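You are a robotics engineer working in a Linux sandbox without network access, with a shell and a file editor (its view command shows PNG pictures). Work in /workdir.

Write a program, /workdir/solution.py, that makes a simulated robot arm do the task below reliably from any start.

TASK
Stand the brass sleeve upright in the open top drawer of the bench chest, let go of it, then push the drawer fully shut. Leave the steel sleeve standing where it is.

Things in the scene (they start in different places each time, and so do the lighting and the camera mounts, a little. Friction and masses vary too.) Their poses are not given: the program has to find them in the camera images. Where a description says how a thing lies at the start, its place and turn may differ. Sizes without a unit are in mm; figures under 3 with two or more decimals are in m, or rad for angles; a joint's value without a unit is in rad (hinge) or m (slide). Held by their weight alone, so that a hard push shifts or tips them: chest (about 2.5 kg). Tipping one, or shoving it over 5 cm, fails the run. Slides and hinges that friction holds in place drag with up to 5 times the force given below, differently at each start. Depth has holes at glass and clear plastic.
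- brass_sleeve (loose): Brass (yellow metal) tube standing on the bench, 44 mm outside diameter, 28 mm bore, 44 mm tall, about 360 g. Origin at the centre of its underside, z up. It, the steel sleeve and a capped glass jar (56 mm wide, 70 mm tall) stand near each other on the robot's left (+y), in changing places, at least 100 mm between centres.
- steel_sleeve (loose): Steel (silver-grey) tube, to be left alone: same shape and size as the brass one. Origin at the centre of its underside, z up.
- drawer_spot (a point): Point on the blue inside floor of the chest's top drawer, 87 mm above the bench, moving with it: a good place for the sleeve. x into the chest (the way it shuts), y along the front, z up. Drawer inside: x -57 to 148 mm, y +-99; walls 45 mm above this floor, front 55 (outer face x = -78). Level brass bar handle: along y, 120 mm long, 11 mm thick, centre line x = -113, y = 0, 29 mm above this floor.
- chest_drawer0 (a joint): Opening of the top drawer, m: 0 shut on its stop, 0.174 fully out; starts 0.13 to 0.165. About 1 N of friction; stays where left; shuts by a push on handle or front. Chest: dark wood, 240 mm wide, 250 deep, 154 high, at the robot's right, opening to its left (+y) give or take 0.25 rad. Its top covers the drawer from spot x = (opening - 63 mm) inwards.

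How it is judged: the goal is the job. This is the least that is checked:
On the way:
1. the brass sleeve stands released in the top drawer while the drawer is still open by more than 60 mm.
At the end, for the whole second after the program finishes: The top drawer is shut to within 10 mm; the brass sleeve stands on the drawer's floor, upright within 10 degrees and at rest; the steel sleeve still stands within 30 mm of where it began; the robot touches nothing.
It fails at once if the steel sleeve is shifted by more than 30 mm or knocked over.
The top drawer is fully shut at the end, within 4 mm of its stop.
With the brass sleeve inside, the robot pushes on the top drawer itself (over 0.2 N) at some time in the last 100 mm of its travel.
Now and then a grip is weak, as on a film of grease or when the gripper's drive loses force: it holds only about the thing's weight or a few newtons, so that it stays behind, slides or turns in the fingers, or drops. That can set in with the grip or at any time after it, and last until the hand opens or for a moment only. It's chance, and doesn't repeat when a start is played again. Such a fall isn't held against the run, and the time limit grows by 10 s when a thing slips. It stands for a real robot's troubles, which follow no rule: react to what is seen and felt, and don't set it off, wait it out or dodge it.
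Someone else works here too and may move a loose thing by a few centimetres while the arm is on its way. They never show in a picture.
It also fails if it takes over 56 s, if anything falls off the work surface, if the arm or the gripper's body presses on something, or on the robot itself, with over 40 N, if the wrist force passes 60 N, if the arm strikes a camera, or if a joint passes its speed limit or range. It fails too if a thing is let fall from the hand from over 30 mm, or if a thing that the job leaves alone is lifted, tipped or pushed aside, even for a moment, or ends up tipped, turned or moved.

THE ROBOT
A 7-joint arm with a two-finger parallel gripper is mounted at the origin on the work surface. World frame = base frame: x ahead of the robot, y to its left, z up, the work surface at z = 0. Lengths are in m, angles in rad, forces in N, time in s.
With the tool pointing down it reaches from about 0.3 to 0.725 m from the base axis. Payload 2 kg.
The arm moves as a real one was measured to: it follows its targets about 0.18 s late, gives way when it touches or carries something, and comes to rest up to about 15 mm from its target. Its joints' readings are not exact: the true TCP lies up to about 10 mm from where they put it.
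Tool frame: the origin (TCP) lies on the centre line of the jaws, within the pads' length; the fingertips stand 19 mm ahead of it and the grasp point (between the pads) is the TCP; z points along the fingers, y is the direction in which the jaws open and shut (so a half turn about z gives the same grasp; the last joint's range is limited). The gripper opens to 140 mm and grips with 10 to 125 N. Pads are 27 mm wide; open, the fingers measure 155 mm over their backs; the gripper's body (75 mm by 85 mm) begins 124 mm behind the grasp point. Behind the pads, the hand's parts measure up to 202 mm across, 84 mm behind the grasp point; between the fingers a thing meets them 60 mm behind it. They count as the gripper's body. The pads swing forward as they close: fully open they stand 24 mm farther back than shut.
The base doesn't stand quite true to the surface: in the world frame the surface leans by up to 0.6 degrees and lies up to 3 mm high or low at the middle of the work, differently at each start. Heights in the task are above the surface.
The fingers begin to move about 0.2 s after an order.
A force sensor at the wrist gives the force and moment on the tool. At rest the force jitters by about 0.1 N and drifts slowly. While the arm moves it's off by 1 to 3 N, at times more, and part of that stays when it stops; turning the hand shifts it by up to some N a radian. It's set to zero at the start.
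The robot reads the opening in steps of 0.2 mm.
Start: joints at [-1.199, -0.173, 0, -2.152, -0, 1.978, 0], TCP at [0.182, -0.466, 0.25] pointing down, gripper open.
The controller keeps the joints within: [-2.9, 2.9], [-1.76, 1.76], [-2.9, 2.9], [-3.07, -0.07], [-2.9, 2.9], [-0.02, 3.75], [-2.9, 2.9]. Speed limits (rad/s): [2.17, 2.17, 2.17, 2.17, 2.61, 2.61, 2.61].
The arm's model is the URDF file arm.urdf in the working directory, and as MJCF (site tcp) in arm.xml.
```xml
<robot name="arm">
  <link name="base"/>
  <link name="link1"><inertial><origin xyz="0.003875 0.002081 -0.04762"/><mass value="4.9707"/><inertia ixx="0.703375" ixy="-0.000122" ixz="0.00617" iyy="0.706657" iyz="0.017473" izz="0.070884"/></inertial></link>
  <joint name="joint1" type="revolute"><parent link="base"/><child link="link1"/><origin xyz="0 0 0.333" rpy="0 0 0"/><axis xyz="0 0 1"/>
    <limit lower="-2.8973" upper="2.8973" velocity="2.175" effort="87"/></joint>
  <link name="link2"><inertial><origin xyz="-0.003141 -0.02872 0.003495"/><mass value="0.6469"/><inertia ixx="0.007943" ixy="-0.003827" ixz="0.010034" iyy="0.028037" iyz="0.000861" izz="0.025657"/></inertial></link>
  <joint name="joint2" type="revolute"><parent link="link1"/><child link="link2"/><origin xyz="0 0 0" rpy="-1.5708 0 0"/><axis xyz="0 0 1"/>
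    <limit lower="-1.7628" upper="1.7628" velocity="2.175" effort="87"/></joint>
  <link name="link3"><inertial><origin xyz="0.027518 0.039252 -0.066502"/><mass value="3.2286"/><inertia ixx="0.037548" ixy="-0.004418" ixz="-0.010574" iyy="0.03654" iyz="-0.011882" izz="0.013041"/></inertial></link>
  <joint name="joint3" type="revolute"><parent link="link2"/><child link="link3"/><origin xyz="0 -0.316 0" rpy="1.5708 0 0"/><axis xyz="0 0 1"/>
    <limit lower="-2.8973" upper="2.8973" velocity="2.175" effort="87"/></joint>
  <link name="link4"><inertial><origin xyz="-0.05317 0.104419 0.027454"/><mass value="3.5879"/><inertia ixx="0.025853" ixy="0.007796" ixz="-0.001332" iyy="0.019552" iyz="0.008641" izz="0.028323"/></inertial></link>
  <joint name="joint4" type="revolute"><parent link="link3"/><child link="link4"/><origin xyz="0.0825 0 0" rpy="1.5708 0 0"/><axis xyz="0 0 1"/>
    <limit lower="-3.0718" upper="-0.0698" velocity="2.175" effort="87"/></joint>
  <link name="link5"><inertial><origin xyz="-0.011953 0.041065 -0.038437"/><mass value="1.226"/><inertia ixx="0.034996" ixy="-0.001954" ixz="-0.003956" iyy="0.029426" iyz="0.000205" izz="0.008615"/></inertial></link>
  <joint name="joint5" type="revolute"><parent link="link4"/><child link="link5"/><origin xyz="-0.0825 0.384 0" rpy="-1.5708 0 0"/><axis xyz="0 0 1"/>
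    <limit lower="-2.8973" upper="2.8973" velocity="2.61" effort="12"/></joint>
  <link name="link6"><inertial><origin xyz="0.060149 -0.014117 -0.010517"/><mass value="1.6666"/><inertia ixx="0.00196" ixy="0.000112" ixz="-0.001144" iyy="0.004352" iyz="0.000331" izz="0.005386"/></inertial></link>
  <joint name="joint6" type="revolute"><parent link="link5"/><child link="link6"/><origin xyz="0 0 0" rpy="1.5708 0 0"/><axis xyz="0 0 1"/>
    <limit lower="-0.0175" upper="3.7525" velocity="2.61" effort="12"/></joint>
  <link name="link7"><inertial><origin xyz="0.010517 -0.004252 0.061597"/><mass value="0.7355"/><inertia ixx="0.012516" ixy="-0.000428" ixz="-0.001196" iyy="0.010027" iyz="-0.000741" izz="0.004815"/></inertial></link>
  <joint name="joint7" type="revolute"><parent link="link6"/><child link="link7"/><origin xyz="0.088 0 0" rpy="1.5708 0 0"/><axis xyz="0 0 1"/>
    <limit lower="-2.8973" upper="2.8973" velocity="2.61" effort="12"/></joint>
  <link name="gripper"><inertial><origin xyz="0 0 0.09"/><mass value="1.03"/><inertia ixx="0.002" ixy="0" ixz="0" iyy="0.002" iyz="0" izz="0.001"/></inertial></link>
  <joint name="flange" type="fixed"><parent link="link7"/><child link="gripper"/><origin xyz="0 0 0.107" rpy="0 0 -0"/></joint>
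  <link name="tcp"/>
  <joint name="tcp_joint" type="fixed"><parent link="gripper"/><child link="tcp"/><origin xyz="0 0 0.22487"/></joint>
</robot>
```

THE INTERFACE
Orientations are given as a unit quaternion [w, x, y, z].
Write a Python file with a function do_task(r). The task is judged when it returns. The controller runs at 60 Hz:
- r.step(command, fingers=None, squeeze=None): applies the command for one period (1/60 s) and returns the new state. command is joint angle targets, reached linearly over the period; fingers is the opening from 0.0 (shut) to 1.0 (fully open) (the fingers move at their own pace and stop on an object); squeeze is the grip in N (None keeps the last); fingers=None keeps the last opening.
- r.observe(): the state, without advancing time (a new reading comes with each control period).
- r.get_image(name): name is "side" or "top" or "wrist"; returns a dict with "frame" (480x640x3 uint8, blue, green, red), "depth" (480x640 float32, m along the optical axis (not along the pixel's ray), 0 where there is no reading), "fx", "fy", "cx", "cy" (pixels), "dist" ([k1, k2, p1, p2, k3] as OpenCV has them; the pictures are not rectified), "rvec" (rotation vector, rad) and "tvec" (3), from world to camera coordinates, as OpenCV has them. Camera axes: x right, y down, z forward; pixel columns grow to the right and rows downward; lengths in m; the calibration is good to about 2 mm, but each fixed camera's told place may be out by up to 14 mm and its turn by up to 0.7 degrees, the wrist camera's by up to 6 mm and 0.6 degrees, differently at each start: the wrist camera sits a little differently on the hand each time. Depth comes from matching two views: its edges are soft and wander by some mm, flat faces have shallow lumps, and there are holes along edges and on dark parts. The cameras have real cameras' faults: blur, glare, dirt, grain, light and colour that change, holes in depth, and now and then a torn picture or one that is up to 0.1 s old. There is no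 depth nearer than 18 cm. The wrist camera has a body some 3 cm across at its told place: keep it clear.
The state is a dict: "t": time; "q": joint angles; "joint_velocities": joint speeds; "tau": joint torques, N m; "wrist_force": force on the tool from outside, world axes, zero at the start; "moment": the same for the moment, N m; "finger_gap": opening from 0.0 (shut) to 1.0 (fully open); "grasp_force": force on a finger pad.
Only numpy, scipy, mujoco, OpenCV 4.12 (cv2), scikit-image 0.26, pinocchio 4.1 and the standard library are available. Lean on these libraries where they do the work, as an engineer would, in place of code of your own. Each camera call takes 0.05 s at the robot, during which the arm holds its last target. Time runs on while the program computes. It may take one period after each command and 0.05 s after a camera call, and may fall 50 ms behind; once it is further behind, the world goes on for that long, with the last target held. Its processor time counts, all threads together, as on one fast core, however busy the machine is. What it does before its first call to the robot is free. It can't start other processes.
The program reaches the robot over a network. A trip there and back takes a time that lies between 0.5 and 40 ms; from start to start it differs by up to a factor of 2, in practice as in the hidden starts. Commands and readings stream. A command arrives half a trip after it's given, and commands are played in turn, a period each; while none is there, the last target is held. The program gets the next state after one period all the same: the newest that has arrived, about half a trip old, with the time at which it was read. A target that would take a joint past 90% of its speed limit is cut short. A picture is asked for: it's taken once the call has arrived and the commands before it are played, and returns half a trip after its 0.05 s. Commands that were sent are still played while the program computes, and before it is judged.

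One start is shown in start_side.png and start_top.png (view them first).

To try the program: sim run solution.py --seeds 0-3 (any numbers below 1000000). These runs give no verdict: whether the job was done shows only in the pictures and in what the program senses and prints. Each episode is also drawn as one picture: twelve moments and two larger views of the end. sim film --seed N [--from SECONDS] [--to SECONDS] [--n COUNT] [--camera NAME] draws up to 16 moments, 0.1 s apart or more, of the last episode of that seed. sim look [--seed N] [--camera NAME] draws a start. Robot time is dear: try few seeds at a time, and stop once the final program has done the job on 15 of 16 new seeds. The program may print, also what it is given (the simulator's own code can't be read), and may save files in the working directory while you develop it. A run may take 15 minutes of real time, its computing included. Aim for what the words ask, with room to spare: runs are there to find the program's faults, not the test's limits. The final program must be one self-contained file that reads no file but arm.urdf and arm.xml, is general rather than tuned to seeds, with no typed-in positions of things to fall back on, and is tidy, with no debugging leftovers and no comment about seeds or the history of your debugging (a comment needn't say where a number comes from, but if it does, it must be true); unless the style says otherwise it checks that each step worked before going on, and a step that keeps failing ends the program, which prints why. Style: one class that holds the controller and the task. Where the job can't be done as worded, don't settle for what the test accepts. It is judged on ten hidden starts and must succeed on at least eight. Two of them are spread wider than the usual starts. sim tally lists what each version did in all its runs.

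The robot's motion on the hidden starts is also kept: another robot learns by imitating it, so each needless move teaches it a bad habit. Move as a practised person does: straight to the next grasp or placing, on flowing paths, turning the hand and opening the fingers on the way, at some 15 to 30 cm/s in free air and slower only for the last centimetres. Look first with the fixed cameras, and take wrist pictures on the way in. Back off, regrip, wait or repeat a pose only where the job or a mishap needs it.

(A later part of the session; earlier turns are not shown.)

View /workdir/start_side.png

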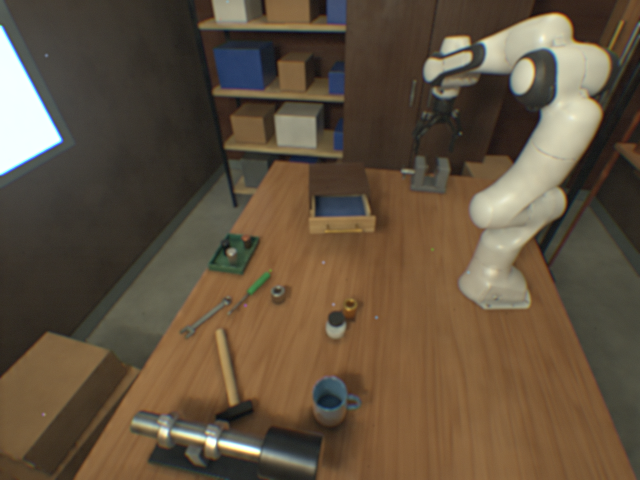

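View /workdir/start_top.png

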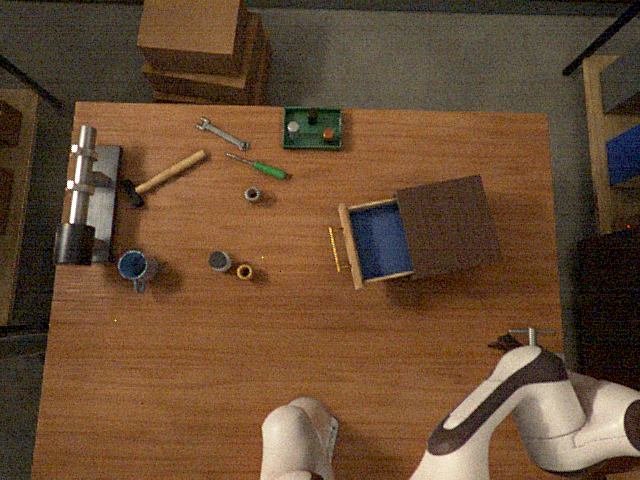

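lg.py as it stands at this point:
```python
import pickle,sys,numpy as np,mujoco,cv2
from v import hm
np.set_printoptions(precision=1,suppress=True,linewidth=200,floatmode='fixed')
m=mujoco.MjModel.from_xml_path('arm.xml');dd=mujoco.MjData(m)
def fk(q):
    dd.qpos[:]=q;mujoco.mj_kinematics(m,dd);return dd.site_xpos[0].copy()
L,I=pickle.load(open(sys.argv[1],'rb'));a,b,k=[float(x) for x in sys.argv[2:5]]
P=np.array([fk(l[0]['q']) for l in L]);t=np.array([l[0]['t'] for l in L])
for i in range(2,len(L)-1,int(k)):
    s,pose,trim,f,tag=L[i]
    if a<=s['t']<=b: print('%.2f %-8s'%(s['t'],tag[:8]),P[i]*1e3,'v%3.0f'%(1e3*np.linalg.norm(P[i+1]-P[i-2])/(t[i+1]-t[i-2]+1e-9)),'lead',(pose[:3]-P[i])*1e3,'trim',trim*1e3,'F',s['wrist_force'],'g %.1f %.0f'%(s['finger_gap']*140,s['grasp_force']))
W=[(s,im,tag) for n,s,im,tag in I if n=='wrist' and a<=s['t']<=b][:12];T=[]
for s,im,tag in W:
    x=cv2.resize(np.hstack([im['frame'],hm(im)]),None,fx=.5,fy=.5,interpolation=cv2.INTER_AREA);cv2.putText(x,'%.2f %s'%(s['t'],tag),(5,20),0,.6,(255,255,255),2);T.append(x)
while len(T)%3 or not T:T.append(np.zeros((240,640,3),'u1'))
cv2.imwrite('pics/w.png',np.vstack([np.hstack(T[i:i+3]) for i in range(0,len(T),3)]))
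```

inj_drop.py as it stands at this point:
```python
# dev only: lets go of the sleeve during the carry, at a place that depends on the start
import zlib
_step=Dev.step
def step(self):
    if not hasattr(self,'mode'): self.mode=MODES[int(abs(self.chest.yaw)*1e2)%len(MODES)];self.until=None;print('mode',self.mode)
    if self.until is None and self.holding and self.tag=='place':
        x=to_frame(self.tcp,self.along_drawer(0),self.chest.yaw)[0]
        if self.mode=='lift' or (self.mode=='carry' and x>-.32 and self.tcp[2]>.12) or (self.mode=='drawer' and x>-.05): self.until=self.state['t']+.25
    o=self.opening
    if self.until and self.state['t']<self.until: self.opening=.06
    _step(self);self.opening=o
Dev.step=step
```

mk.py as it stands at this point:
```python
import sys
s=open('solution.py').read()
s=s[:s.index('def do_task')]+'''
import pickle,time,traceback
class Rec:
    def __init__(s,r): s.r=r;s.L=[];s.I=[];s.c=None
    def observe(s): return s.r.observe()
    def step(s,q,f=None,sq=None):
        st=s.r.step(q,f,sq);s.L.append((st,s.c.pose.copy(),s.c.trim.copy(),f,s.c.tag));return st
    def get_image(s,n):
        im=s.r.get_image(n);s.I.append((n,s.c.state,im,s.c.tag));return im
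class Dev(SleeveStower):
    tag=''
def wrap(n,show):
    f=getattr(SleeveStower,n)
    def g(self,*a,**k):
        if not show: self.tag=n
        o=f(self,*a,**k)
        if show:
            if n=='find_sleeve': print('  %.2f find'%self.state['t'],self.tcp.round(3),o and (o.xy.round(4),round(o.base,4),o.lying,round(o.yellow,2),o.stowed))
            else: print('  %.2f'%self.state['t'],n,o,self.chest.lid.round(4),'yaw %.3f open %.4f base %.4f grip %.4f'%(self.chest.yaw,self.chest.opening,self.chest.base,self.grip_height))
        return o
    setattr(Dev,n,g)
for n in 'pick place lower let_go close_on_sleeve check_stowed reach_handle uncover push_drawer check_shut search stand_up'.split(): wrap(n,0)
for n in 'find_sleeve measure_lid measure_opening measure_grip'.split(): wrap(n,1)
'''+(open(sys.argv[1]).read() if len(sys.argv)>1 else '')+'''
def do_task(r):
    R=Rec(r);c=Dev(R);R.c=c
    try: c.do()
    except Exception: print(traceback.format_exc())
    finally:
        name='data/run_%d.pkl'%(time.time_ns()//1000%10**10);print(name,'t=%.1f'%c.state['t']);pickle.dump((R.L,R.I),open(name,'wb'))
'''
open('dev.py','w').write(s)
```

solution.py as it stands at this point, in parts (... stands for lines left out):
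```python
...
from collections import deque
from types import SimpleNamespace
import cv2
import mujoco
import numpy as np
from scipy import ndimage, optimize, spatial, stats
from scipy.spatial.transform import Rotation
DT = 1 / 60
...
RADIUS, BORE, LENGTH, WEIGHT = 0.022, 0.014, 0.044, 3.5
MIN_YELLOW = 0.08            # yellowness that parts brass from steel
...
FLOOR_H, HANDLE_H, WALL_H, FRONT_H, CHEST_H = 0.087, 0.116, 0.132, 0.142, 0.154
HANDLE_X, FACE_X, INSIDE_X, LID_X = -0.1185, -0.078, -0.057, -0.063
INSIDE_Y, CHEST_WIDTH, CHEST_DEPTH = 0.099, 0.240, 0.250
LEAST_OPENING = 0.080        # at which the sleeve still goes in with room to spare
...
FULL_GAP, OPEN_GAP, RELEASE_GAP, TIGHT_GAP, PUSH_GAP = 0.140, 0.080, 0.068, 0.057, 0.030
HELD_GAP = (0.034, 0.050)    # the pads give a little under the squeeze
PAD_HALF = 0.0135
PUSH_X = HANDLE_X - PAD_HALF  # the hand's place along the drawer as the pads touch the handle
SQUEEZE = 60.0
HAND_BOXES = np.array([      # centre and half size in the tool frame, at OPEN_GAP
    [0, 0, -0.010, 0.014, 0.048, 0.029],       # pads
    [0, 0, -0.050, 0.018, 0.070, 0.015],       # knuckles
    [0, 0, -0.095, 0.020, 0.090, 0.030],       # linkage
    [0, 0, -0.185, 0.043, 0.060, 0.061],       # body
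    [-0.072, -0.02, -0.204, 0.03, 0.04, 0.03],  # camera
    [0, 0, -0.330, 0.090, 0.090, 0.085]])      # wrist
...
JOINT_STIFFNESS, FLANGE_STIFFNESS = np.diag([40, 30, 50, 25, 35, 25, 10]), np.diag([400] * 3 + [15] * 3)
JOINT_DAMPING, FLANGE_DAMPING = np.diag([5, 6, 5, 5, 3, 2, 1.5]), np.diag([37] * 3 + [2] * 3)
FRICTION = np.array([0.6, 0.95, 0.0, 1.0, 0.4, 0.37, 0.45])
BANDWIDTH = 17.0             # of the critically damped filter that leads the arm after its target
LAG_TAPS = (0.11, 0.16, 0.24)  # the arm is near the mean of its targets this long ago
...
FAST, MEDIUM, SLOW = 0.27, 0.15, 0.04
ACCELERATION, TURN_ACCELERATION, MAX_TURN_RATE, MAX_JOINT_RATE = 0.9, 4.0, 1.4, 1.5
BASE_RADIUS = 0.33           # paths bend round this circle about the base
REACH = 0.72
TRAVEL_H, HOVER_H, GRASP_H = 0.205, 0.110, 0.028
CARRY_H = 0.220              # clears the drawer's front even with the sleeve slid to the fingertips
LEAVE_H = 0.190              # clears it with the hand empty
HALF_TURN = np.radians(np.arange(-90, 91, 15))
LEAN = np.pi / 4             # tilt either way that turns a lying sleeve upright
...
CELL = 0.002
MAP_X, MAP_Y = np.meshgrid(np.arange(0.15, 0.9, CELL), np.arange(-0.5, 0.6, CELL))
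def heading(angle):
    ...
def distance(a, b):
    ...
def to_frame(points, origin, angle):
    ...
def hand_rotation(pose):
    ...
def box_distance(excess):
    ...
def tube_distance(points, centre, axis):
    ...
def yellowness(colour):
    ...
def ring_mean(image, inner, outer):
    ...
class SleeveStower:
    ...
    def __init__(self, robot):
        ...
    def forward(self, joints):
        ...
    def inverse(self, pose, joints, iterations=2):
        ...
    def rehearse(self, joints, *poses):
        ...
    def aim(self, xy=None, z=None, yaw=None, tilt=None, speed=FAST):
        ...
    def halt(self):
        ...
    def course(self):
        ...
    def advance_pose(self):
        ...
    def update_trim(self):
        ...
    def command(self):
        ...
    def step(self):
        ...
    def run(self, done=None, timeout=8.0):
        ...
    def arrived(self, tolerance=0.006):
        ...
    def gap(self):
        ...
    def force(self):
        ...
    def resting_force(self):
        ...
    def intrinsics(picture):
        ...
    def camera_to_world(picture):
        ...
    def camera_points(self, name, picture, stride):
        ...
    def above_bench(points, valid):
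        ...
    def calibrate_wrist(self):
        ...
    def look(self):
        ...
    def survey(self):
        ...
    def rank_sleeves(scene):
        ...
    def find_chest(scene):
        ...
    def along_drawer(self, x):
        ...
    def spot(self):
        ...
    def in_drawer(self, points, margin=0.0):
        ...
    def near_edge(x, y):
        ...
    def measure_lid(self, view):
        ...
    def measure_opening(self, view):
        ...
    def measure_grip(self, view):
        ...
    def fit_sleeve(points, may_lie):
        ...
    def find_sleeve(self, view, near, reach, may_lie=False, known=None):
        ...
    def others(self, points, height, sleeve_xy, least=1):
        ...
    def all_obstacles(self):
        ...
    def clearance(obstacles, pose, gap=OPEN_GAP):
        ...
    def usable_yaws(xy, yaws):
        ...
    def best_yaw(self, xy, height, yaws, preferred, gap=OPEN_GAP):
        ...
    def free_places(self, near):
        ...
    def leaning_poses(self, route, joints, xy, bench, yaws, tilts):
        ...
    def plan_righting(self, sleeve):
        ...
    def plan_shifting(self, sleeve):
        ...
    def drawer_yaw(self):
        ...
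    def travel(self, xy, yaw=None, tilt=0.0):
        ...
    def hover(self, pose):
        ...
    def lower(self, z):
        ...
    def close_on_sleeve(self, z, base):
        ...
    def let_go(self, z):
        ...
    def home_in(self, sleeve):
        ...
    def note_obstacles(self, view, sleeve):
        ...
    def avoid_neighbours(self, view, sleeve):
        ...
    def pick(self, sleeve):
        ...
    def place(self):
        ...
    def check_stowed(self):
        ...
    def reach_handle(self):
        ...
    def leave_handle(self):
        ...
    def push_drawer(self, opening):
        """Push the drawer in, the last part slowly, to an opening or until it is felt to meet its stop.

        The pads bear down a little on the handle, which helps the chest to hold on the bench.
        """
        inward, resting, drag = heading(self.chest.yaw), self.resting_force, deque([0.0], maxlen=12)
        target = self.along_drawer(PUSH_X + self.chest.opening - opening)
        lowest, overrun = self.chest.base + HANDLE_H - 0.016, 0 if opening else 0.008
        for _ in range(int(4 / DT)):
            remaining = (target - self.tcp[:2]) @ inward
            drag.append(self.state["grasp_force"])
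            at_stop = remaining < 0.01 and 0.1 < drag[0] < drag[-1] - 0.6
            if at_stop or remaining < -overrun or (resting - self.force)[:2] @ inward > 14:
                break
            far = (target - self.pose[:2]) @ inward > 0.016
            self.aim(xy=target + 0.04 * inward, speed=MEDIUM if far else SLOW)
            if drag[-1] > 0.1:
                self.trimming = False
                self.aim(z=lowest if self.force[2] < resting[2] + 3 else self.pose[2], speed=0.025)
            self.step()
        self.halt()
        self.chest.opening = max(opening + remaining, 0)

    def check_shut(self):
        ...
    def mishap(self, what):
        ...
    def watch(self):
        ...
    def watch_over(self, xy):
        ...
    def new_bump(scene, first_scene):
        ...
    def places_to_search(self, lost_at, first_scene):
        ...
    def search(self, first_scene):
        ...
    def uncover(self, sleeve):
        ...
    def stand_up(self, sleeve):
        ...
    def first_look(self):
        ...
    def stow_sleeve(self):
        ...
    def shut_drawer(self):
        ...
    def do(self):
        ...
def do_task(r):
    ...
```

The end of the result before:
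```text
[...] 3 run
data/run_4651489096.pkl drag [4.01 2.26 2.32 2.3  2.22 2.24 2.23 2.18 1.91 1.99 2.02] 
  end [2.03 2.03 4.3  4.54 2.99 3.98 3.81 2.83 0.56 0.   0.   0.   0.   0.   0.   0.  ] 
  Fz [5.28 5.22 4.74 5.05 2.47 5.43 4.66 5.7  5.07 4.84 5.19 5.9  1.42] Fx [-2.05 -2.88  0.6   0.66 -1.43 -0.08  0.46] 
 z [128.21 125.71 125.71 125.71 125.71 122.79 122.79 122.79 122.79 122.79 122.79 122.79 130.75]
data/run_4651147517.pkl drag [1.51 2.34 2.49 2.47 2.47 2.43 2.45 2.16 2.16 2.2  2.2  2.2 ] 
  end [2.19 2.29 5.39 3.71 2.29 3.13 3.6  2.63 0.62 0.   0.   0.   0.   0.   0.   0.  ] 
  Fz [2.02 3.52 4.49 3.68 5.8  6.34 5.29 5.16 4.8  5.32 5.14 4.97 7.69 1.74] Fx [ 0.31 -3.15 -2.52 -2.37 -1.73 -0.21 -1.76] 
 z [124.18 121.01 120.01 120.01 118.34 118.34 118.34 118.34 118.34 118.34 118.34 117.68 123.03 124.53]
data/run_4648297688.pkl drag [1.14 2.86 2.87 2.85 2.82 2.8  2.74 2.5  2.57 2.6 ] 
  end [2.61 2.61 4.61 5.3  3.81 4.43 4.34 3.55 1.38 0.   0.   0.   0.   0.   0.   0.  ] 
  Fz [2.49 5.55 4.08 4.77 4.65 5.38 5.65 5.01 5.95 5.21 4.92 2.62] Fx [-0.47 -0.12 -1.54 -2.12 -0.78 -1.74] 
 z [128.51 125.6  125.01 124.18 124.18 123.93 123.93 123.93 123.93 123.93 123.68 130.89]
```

```bash
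cd /workdir; sed -i 's/self.force\[2\] < resting\[2\] + 3 else/self.force[2] < resting[2] + 2 else/' solution.py; sed -i 's/o=self.opening/o=self.fingers/; s/self.opening=/self.fingers=/g' inj_drop.py; (echo "MODES=['carry']"; cat inj_drop.py) > i.py; python3 mk.py i.py; sed -i 's/pickle.dump((R.L,R.I)/pickle.dump((R.L,[])/' dev.py; sim run dev.py --seeds 11,21,22 | grep -vE "measure_grip|measure_lid"; awk 'length>120' solution.py; python3 -m pyflakes solution.py 2>/dev/null
```

```text
seed 11: ran (22.52 s, 0.07 s of it while the program computed)
  peaks (forces smoothed over 0.04 s; joint_speed as a share of its limit): {'wrist_N': 7.91, 'joint_speed': 0.37}
  printed:
    mode carry
      2.91 find [0.55  0.016 0.182] (array([0.5907, 0.0318]), np.float64(-0.0008), None, np.float64(0.19), False)
      3.16 find [0.565 0.034 0.15 ] (array([0.5903, 0.0321]), np.float64(-0.0007), None, np.float64(0.19), False)
      3.42 find [0.585 0.033 0.125] (array([0.5911, 0.0317]), np.float64(-0.0003), None, np.float64(0.19), False)
    6.2 s: the sleeve slipped from the fingers
      6.88 find [ 0.534 -0.257  0.214] None
      7.08 find [ 0.536 -0.257  0.208] None
      8.33 find [ 0.572 -0.094  0.207] (array([ 0.6355, -0.2347]), np.float64(0.0015), None, np.float64(0.2), False)
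      8.54 find [ 0.573 -0.085  0.207] (array([ 0.6356, -0.2347]), np.float64(0.0015), None, np.float64(0.2), False)
      12.25 find [ 0.612 -0.23   0.206] (array([ 0.6345, -0.2353]), np.float64(0.0013), None, np.float64(0.19), False)
      12.50 find [ 0.629 -0.232  0.185] (array([ 0.6334, -0.2355]), np.float64(0.0014), None, np.float64(0.19), False)
      12.76 find [ 0.634 -0.234  0.16 ] (array([ 0.634 , -0.2358]), np.float64(0.0015), None, np.float64(0.19), False)
      13.02 find [ 0.635 -0.235  0.131] (array([ 0.6343, -0.236 ]), np.float64(0.0014), None, np.float64(0.19), False)
      17.98 find [ 0.537 -0.36   0.177] (array([ 0.5342, -0.3697]), np.float64(0.0885), None, np.float64(0.2), True)
      21.15 measure_opening True [ 0.5241 -0.4138] yaw -1.807 open -0.0003 base 0.0023 grip 0.0312
    Done: the sleeve is in and the drawer's gap measures -0.3 mm.
    data/run_4691753023.pkl t=21.1
seed 21: ran (40.58 s, 0.1 s of it while the program computed)
  peaks (forces smoothed over 0.04 s; joint_speed as a share of its limit): {'wrist_N': 15.37, 'joint_speed': 0.58}
  printed:
    mode carry
      3.40 find [0.597 0.134 0.195] (array([0.6095, 0.1409]), np.float64(0.006), None, np.float64(0.32), False)
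      3.65 find [0.609 0.149 0.163] (array([0.6093, 0.141 ]), np.float64(0.0062), None, np.float64(0.31), False)
      3.90 find [0.611 0.143 0.139] (array([0.6091, 0.1409]), np.float64(0.006), None, np.float64(0.3), False)
    6.3 s: the sleeve slipped from the fingers
      6.92 find [ 0.582 -0.049  0.22 ] None
      7.12 find [ 0.583 -0.05   0.214] None
      8.38 find [0.615 0.116 0.211] (array([0.6653, 0.0282]), np.float64(0.0061), np.float64(2.6390999750565824), np.float64(0.19), False)
      8.58 find [0.617 0.125 0.211] (array([0.6655, 0.0283]), np.float64(0.006), np.float64(2.6498297371651964), np.float64(0.26), False)
      9.47 find [0.661 0.036 0.211] (array([0.6645, 0.0274]), np.float64(0.0055), np.float64(2.639883940436443), np.float64(0.31), False)
      17.00 find [0.28  0.312 0.116] (array([0.2826, 0.3147]), np.float64(0.0061), np.float64(2.412570134409013), np.float64(0.25), False)
      17.20 find [0.279 0.311 0.122] (array([0.2831, 0.3141]), np.float64(0.0059), np.float64(2.418647579543842), np.float64(0.27), False)
      28.12 find [0.276 0.316 0.21 ] (array([0.2902, 0.3088]), np.float64(0.0062), None, np.float64(0.3), False)
      28.33 find [0.277 0.317 0.21 ] (array([0.2899, 0.3083]), np.float64(0.006), None, np.float64(0.29), False)
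      28.33 find [0.277 0.317 0.21 ] (array([0.2904, 0.3083]), np.float64(0.0062), None, np.float64(0.31), False)
      28.58 find [0.277 0.317 0.211] (array([0.2902, 0.3081]), np.float64(0.0065), None, np.float64(0.31), False)
      28.83 find [0.285 0.309 0.194] (array([0.2902, 0.3086]), np.float64(0.0064), None, np.float64(0.31), False)
      29.08 find [0.288 0.308 0.168] (array([0.2899, 0.3082]), np.float64(0.0065), None, np.float64(0.28), False)
      29.33 find [0.289 0.308 0.142] (array([0.2893, 0.3075]), np.float64(0.0065), None, np.float64(0.31), False)
      29.58 find [0.29  0.308 0.115] (array([0.2892, 0.3072]), np.float64(0.0068), None, np.float64(0.27), False)
      35.73 find [ 0.569 -0.15   0.184] (array([ 0.568 , -0.1603]), np.float64(0.0948), None, np.float64(0.28), True)
      39.22 measure_opening True [ 0.5475 -0.2491] yaw -1.768 open -0.0012 base 0.0093 grip 0.0287
    Done: the sleeve is in and the drawer's gap measures -1.2 mm.
    data/run_4715887151.pkl t=39.2
seed 22: ran (34.98 s, 0.16 s of it while the program computed)
  peaks (forces smoothed over 0.04 s; joint_speed as a share of its limit): {'wrist_N': 10.95, 'joint_speed': 0.72}
  printed:
    mode carry
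      3.68 find [0.527 0.267 0.19 ] (array([0.5521, 0.2947]), np.float64(-0.0003), None, np.float64(0.3), False)
      3.93 find [0.539 0.287 0.158] (array([0.5525, 0.2945]), np.float64(-0.0003), None, np.float64(0.28), False)
      4.19 find [0.55  0.294 0.132] (array([0.5523, 0.2947]), np.float64(-0.0001), None, np.float64(0.29), False)
    7.9 s: the sleeve slipped from the fingers
      8.53 find [ 0.458 -0.25   0.214] None
      8.73 find [ 0.46  -0.252  0.208] None
      10.37 find [ 0.522 -0.005  0.209] (array([ 0.548 , -0.0935]), np.float64(0.0002), np.float64(-2.52952824708139), np.float64(0.23), False)
      10.57 find [0.525 0.003 0.209] (array([ 0.5465, -0.0946]), np.float64(0.0002), np.float64(-2.57235344007029), np.float64(0.23), False)
      22.73 find [0.417 0.003 0.209] (array([ 0.4289, -0.    ]), np.float64(-0.0007), None, np.float64(0.29), False)
      22.93 find [0.417 0.004 0.209] (array([ 4.294e-01, -3.000e-04]), np.float64(-0.0009), None, np.float64(0.29), False)
      22.93 find [0.417 0.004 0.209] (array([ 4.295e-01, -4.000e-04]), np.float64(-0.0009), None, np.float64(0.29), False)
      23.18 find [0.417 0.004 0.209] (array([ 0.4295, -0.001 ]), np.float64(-0.0008), None, np.float64(0.29), False)
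      23.43 find [0.424 0.    0.192] (array([ 0.4286, -0.0008]), np.float64(-0.0007), None, np.float64(0.32), False)
      23.68 find [ 0.429 -0.     0.167] (array([ 0.4291, -0.0009]), np.float64(-0.0007), None, np.float64(0.29), False)
      23.94 find [ 0.429 -0.001  0.14 ] (array([ 0.4282, -0.001 ]), np.float64(-0.0006), None, np.float64(0.28), False)
      24.20 find [ 0.429 -0.001  0.11 ] (array([ 0.4278, -0.0006]), np.float64(-0.0004), None, np.float64(0.29), False)
      30.07 find [ 0.455 -0.321  0.18 ] (array([ 0.4566, -0.3319]), np.float64(0.0888), None, np.float64(0.23), True)
      33.62 measure_opening True [ 0.4626 -0.4135] yaw -1.487 open -0.0015 base 0.0042 grip 0.0301
    Done: the sleeve is in and the drawer's gap measures -1.5 mm.
    data/run_4707778575.pkl t=33.6
seed 11 drawn, picture: /workdir/pics/film_40_11.png
seed 21 drawn, picture: /workdir/pics/film_40_21.png
seed 22 drawn, picture: /workdir/pics/film_40_22.png
3 run
```

```bash
cd /workdir; sim run solution.py --seeds 1000-1007
```

```text
seed 1000: ran (14.83 s, 0.08 s of it while the program computed)
  peaks (forces smoothed over 0.04 s; joint_speed as a share of its limit): {'wrist_N': 8.22, 'joint_speed': 0.35}; upsets: ['brass_sleeve was moved 30 mm at 2.6 s']
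  printed:
    Done: the sleeve is in and the drawer's gap measures -0.9 mm.
seed 1001: ran (16.42 s, 0.09 s of it while the program computed)
  peaks (forces smoothed over 0.04 s; joint_speed as a share of its limit): {'wrist_N': 7.82, 'joint_speed': 0.34}; upsets: ['brass_sleeve was moved 31 mm at 3.6 s']
  printed:
    Done: the sleeve is in and the drawer's gap measures -1.4 mm.
seed 1002: ran (13.4 s, 0.1 s of it while the program computed)
  peaks (forces smoothed over 0.04 s; joint_speed as a share of its limit): {'wrist_N': 7.53, 'joint_speed': 0.35}
  printed:
    Done: the sleeve is in and the drawer's gap measures -0.7 mm.
seed 1003: ran (13.76 s, 0.1 s of it while the program computed)
  peaks (forces smoothed over 0.04 s; joint_speed as a share of its limit): {'wrist_N': 8.59, 'joint_speed': 0.34}; upsets: ['brass_sleeve was moved 34 mm at 2.3 s']
  printed:
    Done: the sleeve is in and the drawer's gap measures -0.7 mm.
seed 1004: ran (14.45 s, 0.07 s of it while the program computed)
  peaks (forces smoothed over 0.04 s; joint_speed as a share of its limit): {'wrist_N': 7.46, 'joint_speed': 0.42}; upsets: ['brass_sleeve was moved 32 mm at 2.9 s']
  printed:
    Done: the sleeve is in and the drawer's gap measures -0.8 mm.
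seed 1005: ran (13.66 s, 0.07 s of it while the program computed)
  peaks (forces smoothed over 0.04 s; joint_speed as a share of its limit): {'wrist_N': 8.81, 'joint_speed': 0.34}
  printed:
    Done: the sleeve is in and the drawer's gap measures -1.1 mm.
seed 1006: ran (19.06 s, 0.07 s of it while the program computed)
  peaks (forces smoothed over 0.04 s; joint_speed as a share of its limit): {'wrist_N': 8.49, 'joint_speed': 0.34}; upsets: ['brass_sleeve was moved 27 mm at 3.5 s']
  printed:
    6.0 s: the sleeve slipped from the fingers
    Done: the sleeve is in and the drawer's gap measures -0.8 mm.
seed 1007: ran (36.23 s, 0.09 s of it while the program computed)
  peaks (forces smoothed over 0.04 s; joint_speed as a share of its limit): {'wrist_N': 9.7, 'joint_speed': 0.53}; upsets: ['brass_sleeve was moved 19 mm at 2.1 s']
  printed:
    5.0 s: no brass sleeve stands where it was expected
    Done: the sleeve is in and the drawer's gap measures -0.6 mm.
seed 1000 drawn, picture: /workdir/pics/film_48_1000.png
seed 1001 drawn, picture: /workdir/pics/film_48_1001.png
seed 1002 drawn, picture: /workdir/pics/film_48_1002.png
seed 1003 drawn, picture: /workdir/pics/film_48_1003.png
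seed 1004 drawn, picture: /workdir/pics/film_48_1004.png
seed 1005 drawn, picture: /workdir/pics/film_48_1005.png
seed 1006 drawn, picture: /workdir/pics/film_48_1006.png
seed 1007 drawn, picture: /workdir/pics/film_48_1007.png
8 run
```

View /workdir/pics/film_48_1007.png

```bash
cd /workdir; sim film --seed 1006 --from 4.4 --to 9.5 --n 16 --camera wrist; sim film --seed 1007 --from 2.5 --to 18 --n 16 --camera wrist
```

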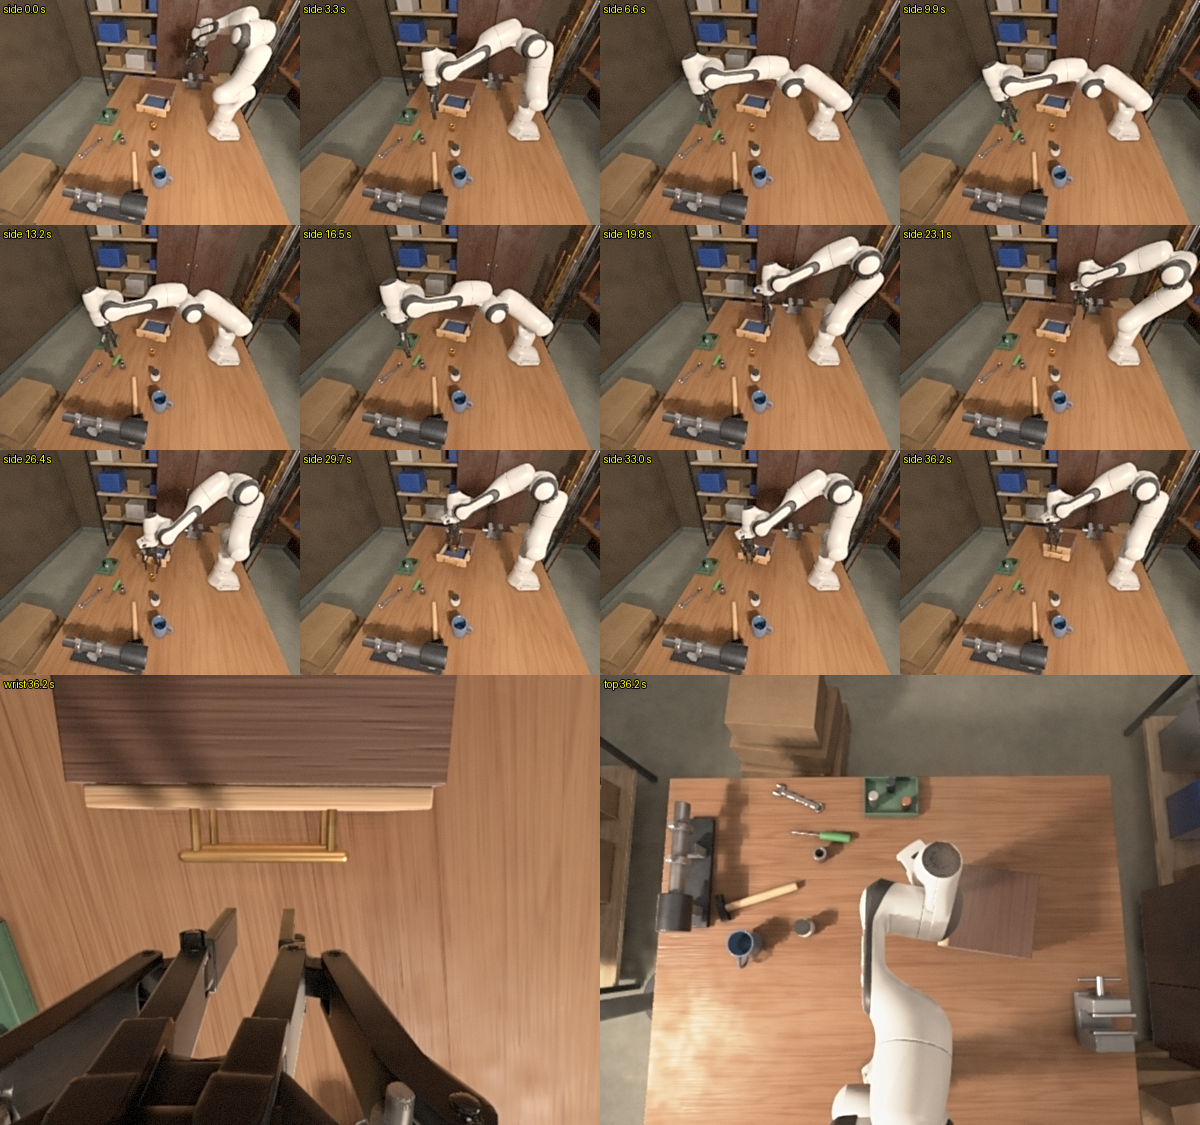

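```text
picture: /workdir/pics/part_0_1006.png
picture: /workdir/pics/part_1_1007.png
```

View /workdir/pics/part_0_1006.png

```bash
cd /workdir; cat > cap2.py <<'E'
import pickle, time
def do_task(r):
    d={'s':r.observe(),'wrist':[r.get_image('wrist')],'top':[r.get_image('top') for _ in range(3)],'side':[r.get_image('side')]}
    n='data/top_%d.pkl'%time.time_ns();print(n);pickle.dump(d,open(n,'wb'))
E
sim run cap2.py --seeds 1007 | grep data; python3 mk.py; sim run dev.py --seeds 1006 | tee out.txt | grep -vE "measure_grip"; python3 lg.py $(grep -o 'data/run_[0-9]*.pkl' out.txt) 3.4 6.5 4
```

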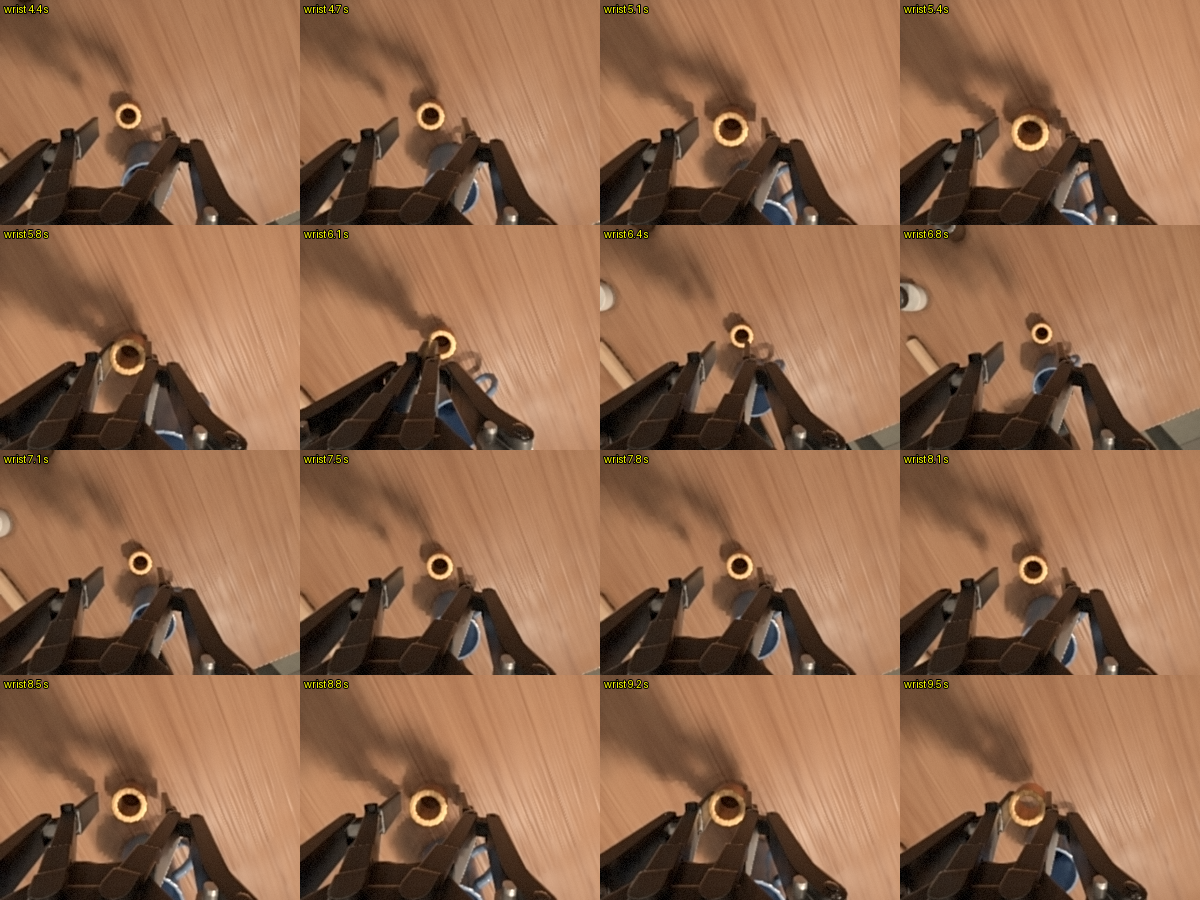

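```text
    data/top_1799214827253173469.pkl
seed 1006: ran (15.62 s, 0.07 s of it while the program computed)
  peaks (forces smoothed over 0.04 s; joint_speed as a share of its limit): {'wrist_N': 8.49, 'joint_speed': 0.34}; upsets: ['brass_sleeve was moved 27 mm at 3.5 s']
  printed:
      3.85 find [0.362 0.367 0.198] (array([0.4051, 0.3888]), np.float64(0.0044), None, np.float64(0.17), False)
      4.11 find [0.366 0.388 0.165] (array([0.4046, 0.389 ]), np.float64(0.0042), None, np.float64(0.17), False)
      4.36 find [0.39  0.39  0.138] (array([0.4043, 0.3892]), np.float64(0.004), None, np.float64(0.18), False)
      8.56 measure_lid True [ 0.5062 -0.3069] yaw -1.698 open 0.1561 base 0.0009 grip 0.0300
      8.82 measure_lid True [ 0.5059 -0.3082] yaw -1.707 open 0.1561 base 0.0008 grip 0.0304
      10.71 find [ 0.521 -0.206  0.176] (array([ 0.5198, -0.2195]), np.float64(0.0875), None, np.float64(0.18), True)
      14.25 measure_lid True [ 0.5053 -0.3081] yaw -1.708 open 0.0005 base 0.0007 grip 0.0304
      14.25 measure_opening True [ 0.5053 -0.3081] yaw -1.708 open -0.0006 base 0.0007 grip 0.0304
    Done: the sleeve is in and the drawer's gap measures -0.6 mm.
    data/run_4845282195.pkl t=14.2
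seed 1006 drawn, picture: /workdir/pics/film_50_1006.png
1 run
3.42 pick     [354.0 265.4 220.3] v268 lead [ 4.9 45.0 -0.7] trim [-1.0  1.8 -0.1] F [3.5 3.6 0.3] g 80.0 0
3.48 pick     [355.8 283.1 220.1] v268 lead [ 4.7 44.9 -0.7] trim [-0.8  1.8 -0.1] F [2.8 4.5 0.5] g 80.0 0
3.55 pick     [357.4 300.9 220.0] v266 lead [ 4.5 42.6 -4.1] trim [-0.7  1.8 -0.2] F [1.4 3.2 0.3] g 80.0 0
3.62 pick     [358.8 318.2 219.3] v256 lead [  4.3  39.2 -10.9] trim [-0.6  1.8 -0.3] F [4.1 5.2 0.4] g 80.0 0
3.68 pick     [360.3 334.5 216.5] v245 lead [  3.8  34.1 -18.1] trim [-0.5  1.8 -0.2] F [1.9 5.8 4.9] g 80.0 0
3.75 pick     [361.3 349.1 210.6] v234 lead [  3.6  27.9 -22.2] trim [-0.3  1.8 -0.1] F [3.9 7.4 1.6] g 80.0 0
3.82 pick     [361.8 361.8 202.4] v220 lead [  3.5  21.2 -24.0] trim [-0.1  1.9  0.0] F [3.4 7.1 0.1] g 80.0 0
3.94 pick     [362.5 378.9 184.7] v188 lead [  4.0   7.9 -16.3] trim [0.2 2.0 0.1] F [ 3.1  5.3 -0.7] g 80.0 0
4.01 pick     [362.7 384.0 176.0] v138 lead [  8.3   5.3 -17.6] trim [0.7 1.9 0.1] F [ 2.5  4.5 -0.7] g 80.0 0
4.08 pick     [364.4 387.3 168.5] v122 lead [ 14.8   2.7 -20.1] trim [1.1 1.9 0.1] F [2.7 3.6 0.0] g 80.0 0
4.21 pick     [375.6 390.5 153.9] v148 lead [ 12.9  -0.9 -15.5] trim [1.4 1.7 0.2] F [3.5 3.2 0.2] g 80.0 0
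4.28 pick     [382.6 390.5 146.6] v145 lead [ 12.9  -1.1 -17.3] trim [1.3 1.5 0.1] F [2.6 3.5 0.1] g 80.0 0
4.34 pick     [388.5 390.4 139.7] v130 lead [ 11.6  -1.2 -17.0] trim [ 1.2  1.4 -0.0] F [ 3.3  2.8 -1.9] g 80.0 0
4.47 close_on [396.4 391.2 127.8] v 84 lead [  6.2  -2.1 -11.8] trim [ 1.1  1.2 -0.1] F [ 3.5  2.7 -2.1] g 80.0 0
4.54 close_on [398.0 391.8 123.6] v 64 lead [  5.7  -2.6 -17.4] trim [ 1.2  0.9 -0.1] F [ 2.9  3.7 -0.4] g 80.0 0
4.61 close_on [399.1 392.5 119.0] v 80 lead [  5.0  -3.3 -22.8] trim [ 1.6  0.4 -0.2] F [3.3 3.6 0.3] g 80.0 0
4.67 close_on [400.3 393.1 112.6] v111 lead [  3.9  -3.9 -26.4] trim [ 2.0 -0.2 -0.2] F [3.5 4.6 0.4] g 80.0 0
4.74 close_on [401.5 392.9 104.1] v138 lead [  2.8  -3.8 -27.9] trim [ 2.4 -0.9 -0.2] F [2.0 5.6 1.2] g 80.0 0
4.81 close_on [402.5 392.3  94.2] v154 lead [  1.8  -3.1 -28.0] trim [ 2.8 -1.5 -0.2] F [4.4 4.5 2.1] g 80.0 0
4.88 close_on [403.4 391.3  83.6] v162 lead [  0.9  -2.2 -27.4] trim [ 3.0 -1.9 -0.2] F [2.1 3.4 1.1] g 80.0 0
4.94 close_on [404.2 390.5  72.8] v163 lead [  0.1  -1.3 -25.7] trim [ 3.1 -2.2 -0.2] F [2.7 2.7 0.8] g 80.0 0
5.01 close_on [404.7 389.8  62.2] v156 lead [ -0.4  -0.6 -21.7] trim [ 3.1 -2.4 -0.3] F [4.0 3.6 0.5] g 80.0 0
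5.08 close_on [405.0 389.4  52.6] v134 lead [ -0.7  -0.2 -16.5] trim [ 3.0 -2.5 -0.3] F [4.1 3.6 0.2] g 80.0 0
5.14 close_on [405.1 389.2  44.9] v103 lead [ -0.9  -0.0 -11.2] trim [ 2.8 -2.5 -0.3] F [ 3.4  3.5 -1.2] g 80.0 0
5.21 close_on [405.2 389.2  39.5] v 70 lead [-1.0 -0.0 -6.9] trim [ 2.7 -2.5 -0.3] F [ 3.2  3.1 -1.0] g 80.0 0
5.28 close_on [405.3 389.3  36.1] v 41 lead [-1.1 -0.1 -3.9] trim [ 2.7 -2.5 -0.3] F [ 3.0  4.4 -1.1] g 80.0 0
5.34 close_on [405.6 389.5  34.3] v 21 lead [-1.4 -0.3 -2.2] trim [ 2.7 -2.5 -0.3] F [ 3.6  4.0 -0.6] g 80.0 0
5.41 close_on [405.9 389.6  33.6] v  8 lead [-1.7 -0.5 -1.5] trim [ 2.7 -2.5 -0.3] F [3.5 3.9 0.1] g 79.0 0
5.47 close_on [406.1 389.5  33.4] v  2 lead [-1.9 -0.4 -1.4] trim [ 2.7 -2.5 -0.3] F [ 3.7  4.1 -0.0] g 63.9 0
5.54 close_on [406.1 389.5  33.4] v  6 lead [-1.8 -0.4 -1.3] trim [ 2.7 -2.5 -0.3] F [-1.8  4.6  2.2] g 47.4 1
5.61 place    [406.8 389.9  34.5] v 10 lead [-2.6 -0.7 -1.7] trim [ 2.5 -2.6 -0.5] F [ 4.2  4.3 -1.4] g 42.1 60
5.67 place    [406.8 389.6  34.2] v  3 lead [-2.6 -0.4  3.1] trim [ 2.1 -2.7 -0.9] F [ 3.5  4.5 -4.2] g 42.1 60
5.74 place    [406.9 389.7  34.6] v 12 lead [-2.7 -0.5 11.2] trim [ 1.7 -2.7 -1.2] F [ 3.5  4.4 -5.8] g 42.1 60
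5.81 place    [407.1 389.8  36.6] v 46 lead [-2.8 -0.7 21.7] trim [ 1.2 -2.8 -1.2] F [ 3.5  3.8 -5.2] g 42.1 60
5.88 place    [407.1 389.7  41.8] v 98 lead [-2.8 -0.5 33.0] trim [ 0.7 -2.9 -1.2] F [ 3.0  3.3 -5.7] g 42.1 60
5.94 place    [406.9 389.3  50.9] v161 lead [-2.6 -0.2 41.9] trim [ 0.3 -3.0 -1.2] F [ 4.1  3.3 -5.5] g 42.1 59
6.01 place    [406.8 389.0  64.1] v218 lead [-2.5  0.2 46.7] trim [-0.1 -3.0 -1.2] F [ 4.2  3.9 -5.6] g 42.1 59
6.08 place    [406.8 388.9  80.1] v252 lead [-2.6  0.2 48.7] trim [-0.6 -3.0 -1.2] F [ 5.9  4.7 -4.1] g 42.1 60
6.14 place    [407.0 389.0  97.7] v268 lead [-2.3 -2.3 46.6] trim [-1.0 -2.9 -1.2] F [ 3.6  3.6 -4.1] g 42.1 60
6.21 place    [407.1 388.7 115.4] v263 lead [-1.2 -8.4 41.7] trim [-1.5 -2.9 -1.1] F [ 2.6  4.0 -2.7] g 42.1 60
6.28 place    [407.3 386.5 131.8] v240 lead [  0.4 -16.5  37.8] trim [-1.9 -2.8 -1.1] F [ 3.4  4.1 -2.3] g 42.1 60
6.34 place    [407.8 381.5 146.5] v232 lead [  2.4 -24.8  35.0] trim [-2.4 -2.5 -1.0] F [ 4.3  5.8 -4.0] g 42.1 60
6.41 place    [408.8 373.1 160.0] v246 lead [  3.9 -30.6  32.2] trim [-2.8 -2.1 -0.6] F [ 4.2  6.4 -3.5] g 42.1 60
6.47 place    [410.7 362.3 172.8] v258 lead [  4.7 -34.8  28.9] trim [-3.1 -1.8 -0.3] F [ 5.9  3.9 -3.8] g 42.1 60
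```

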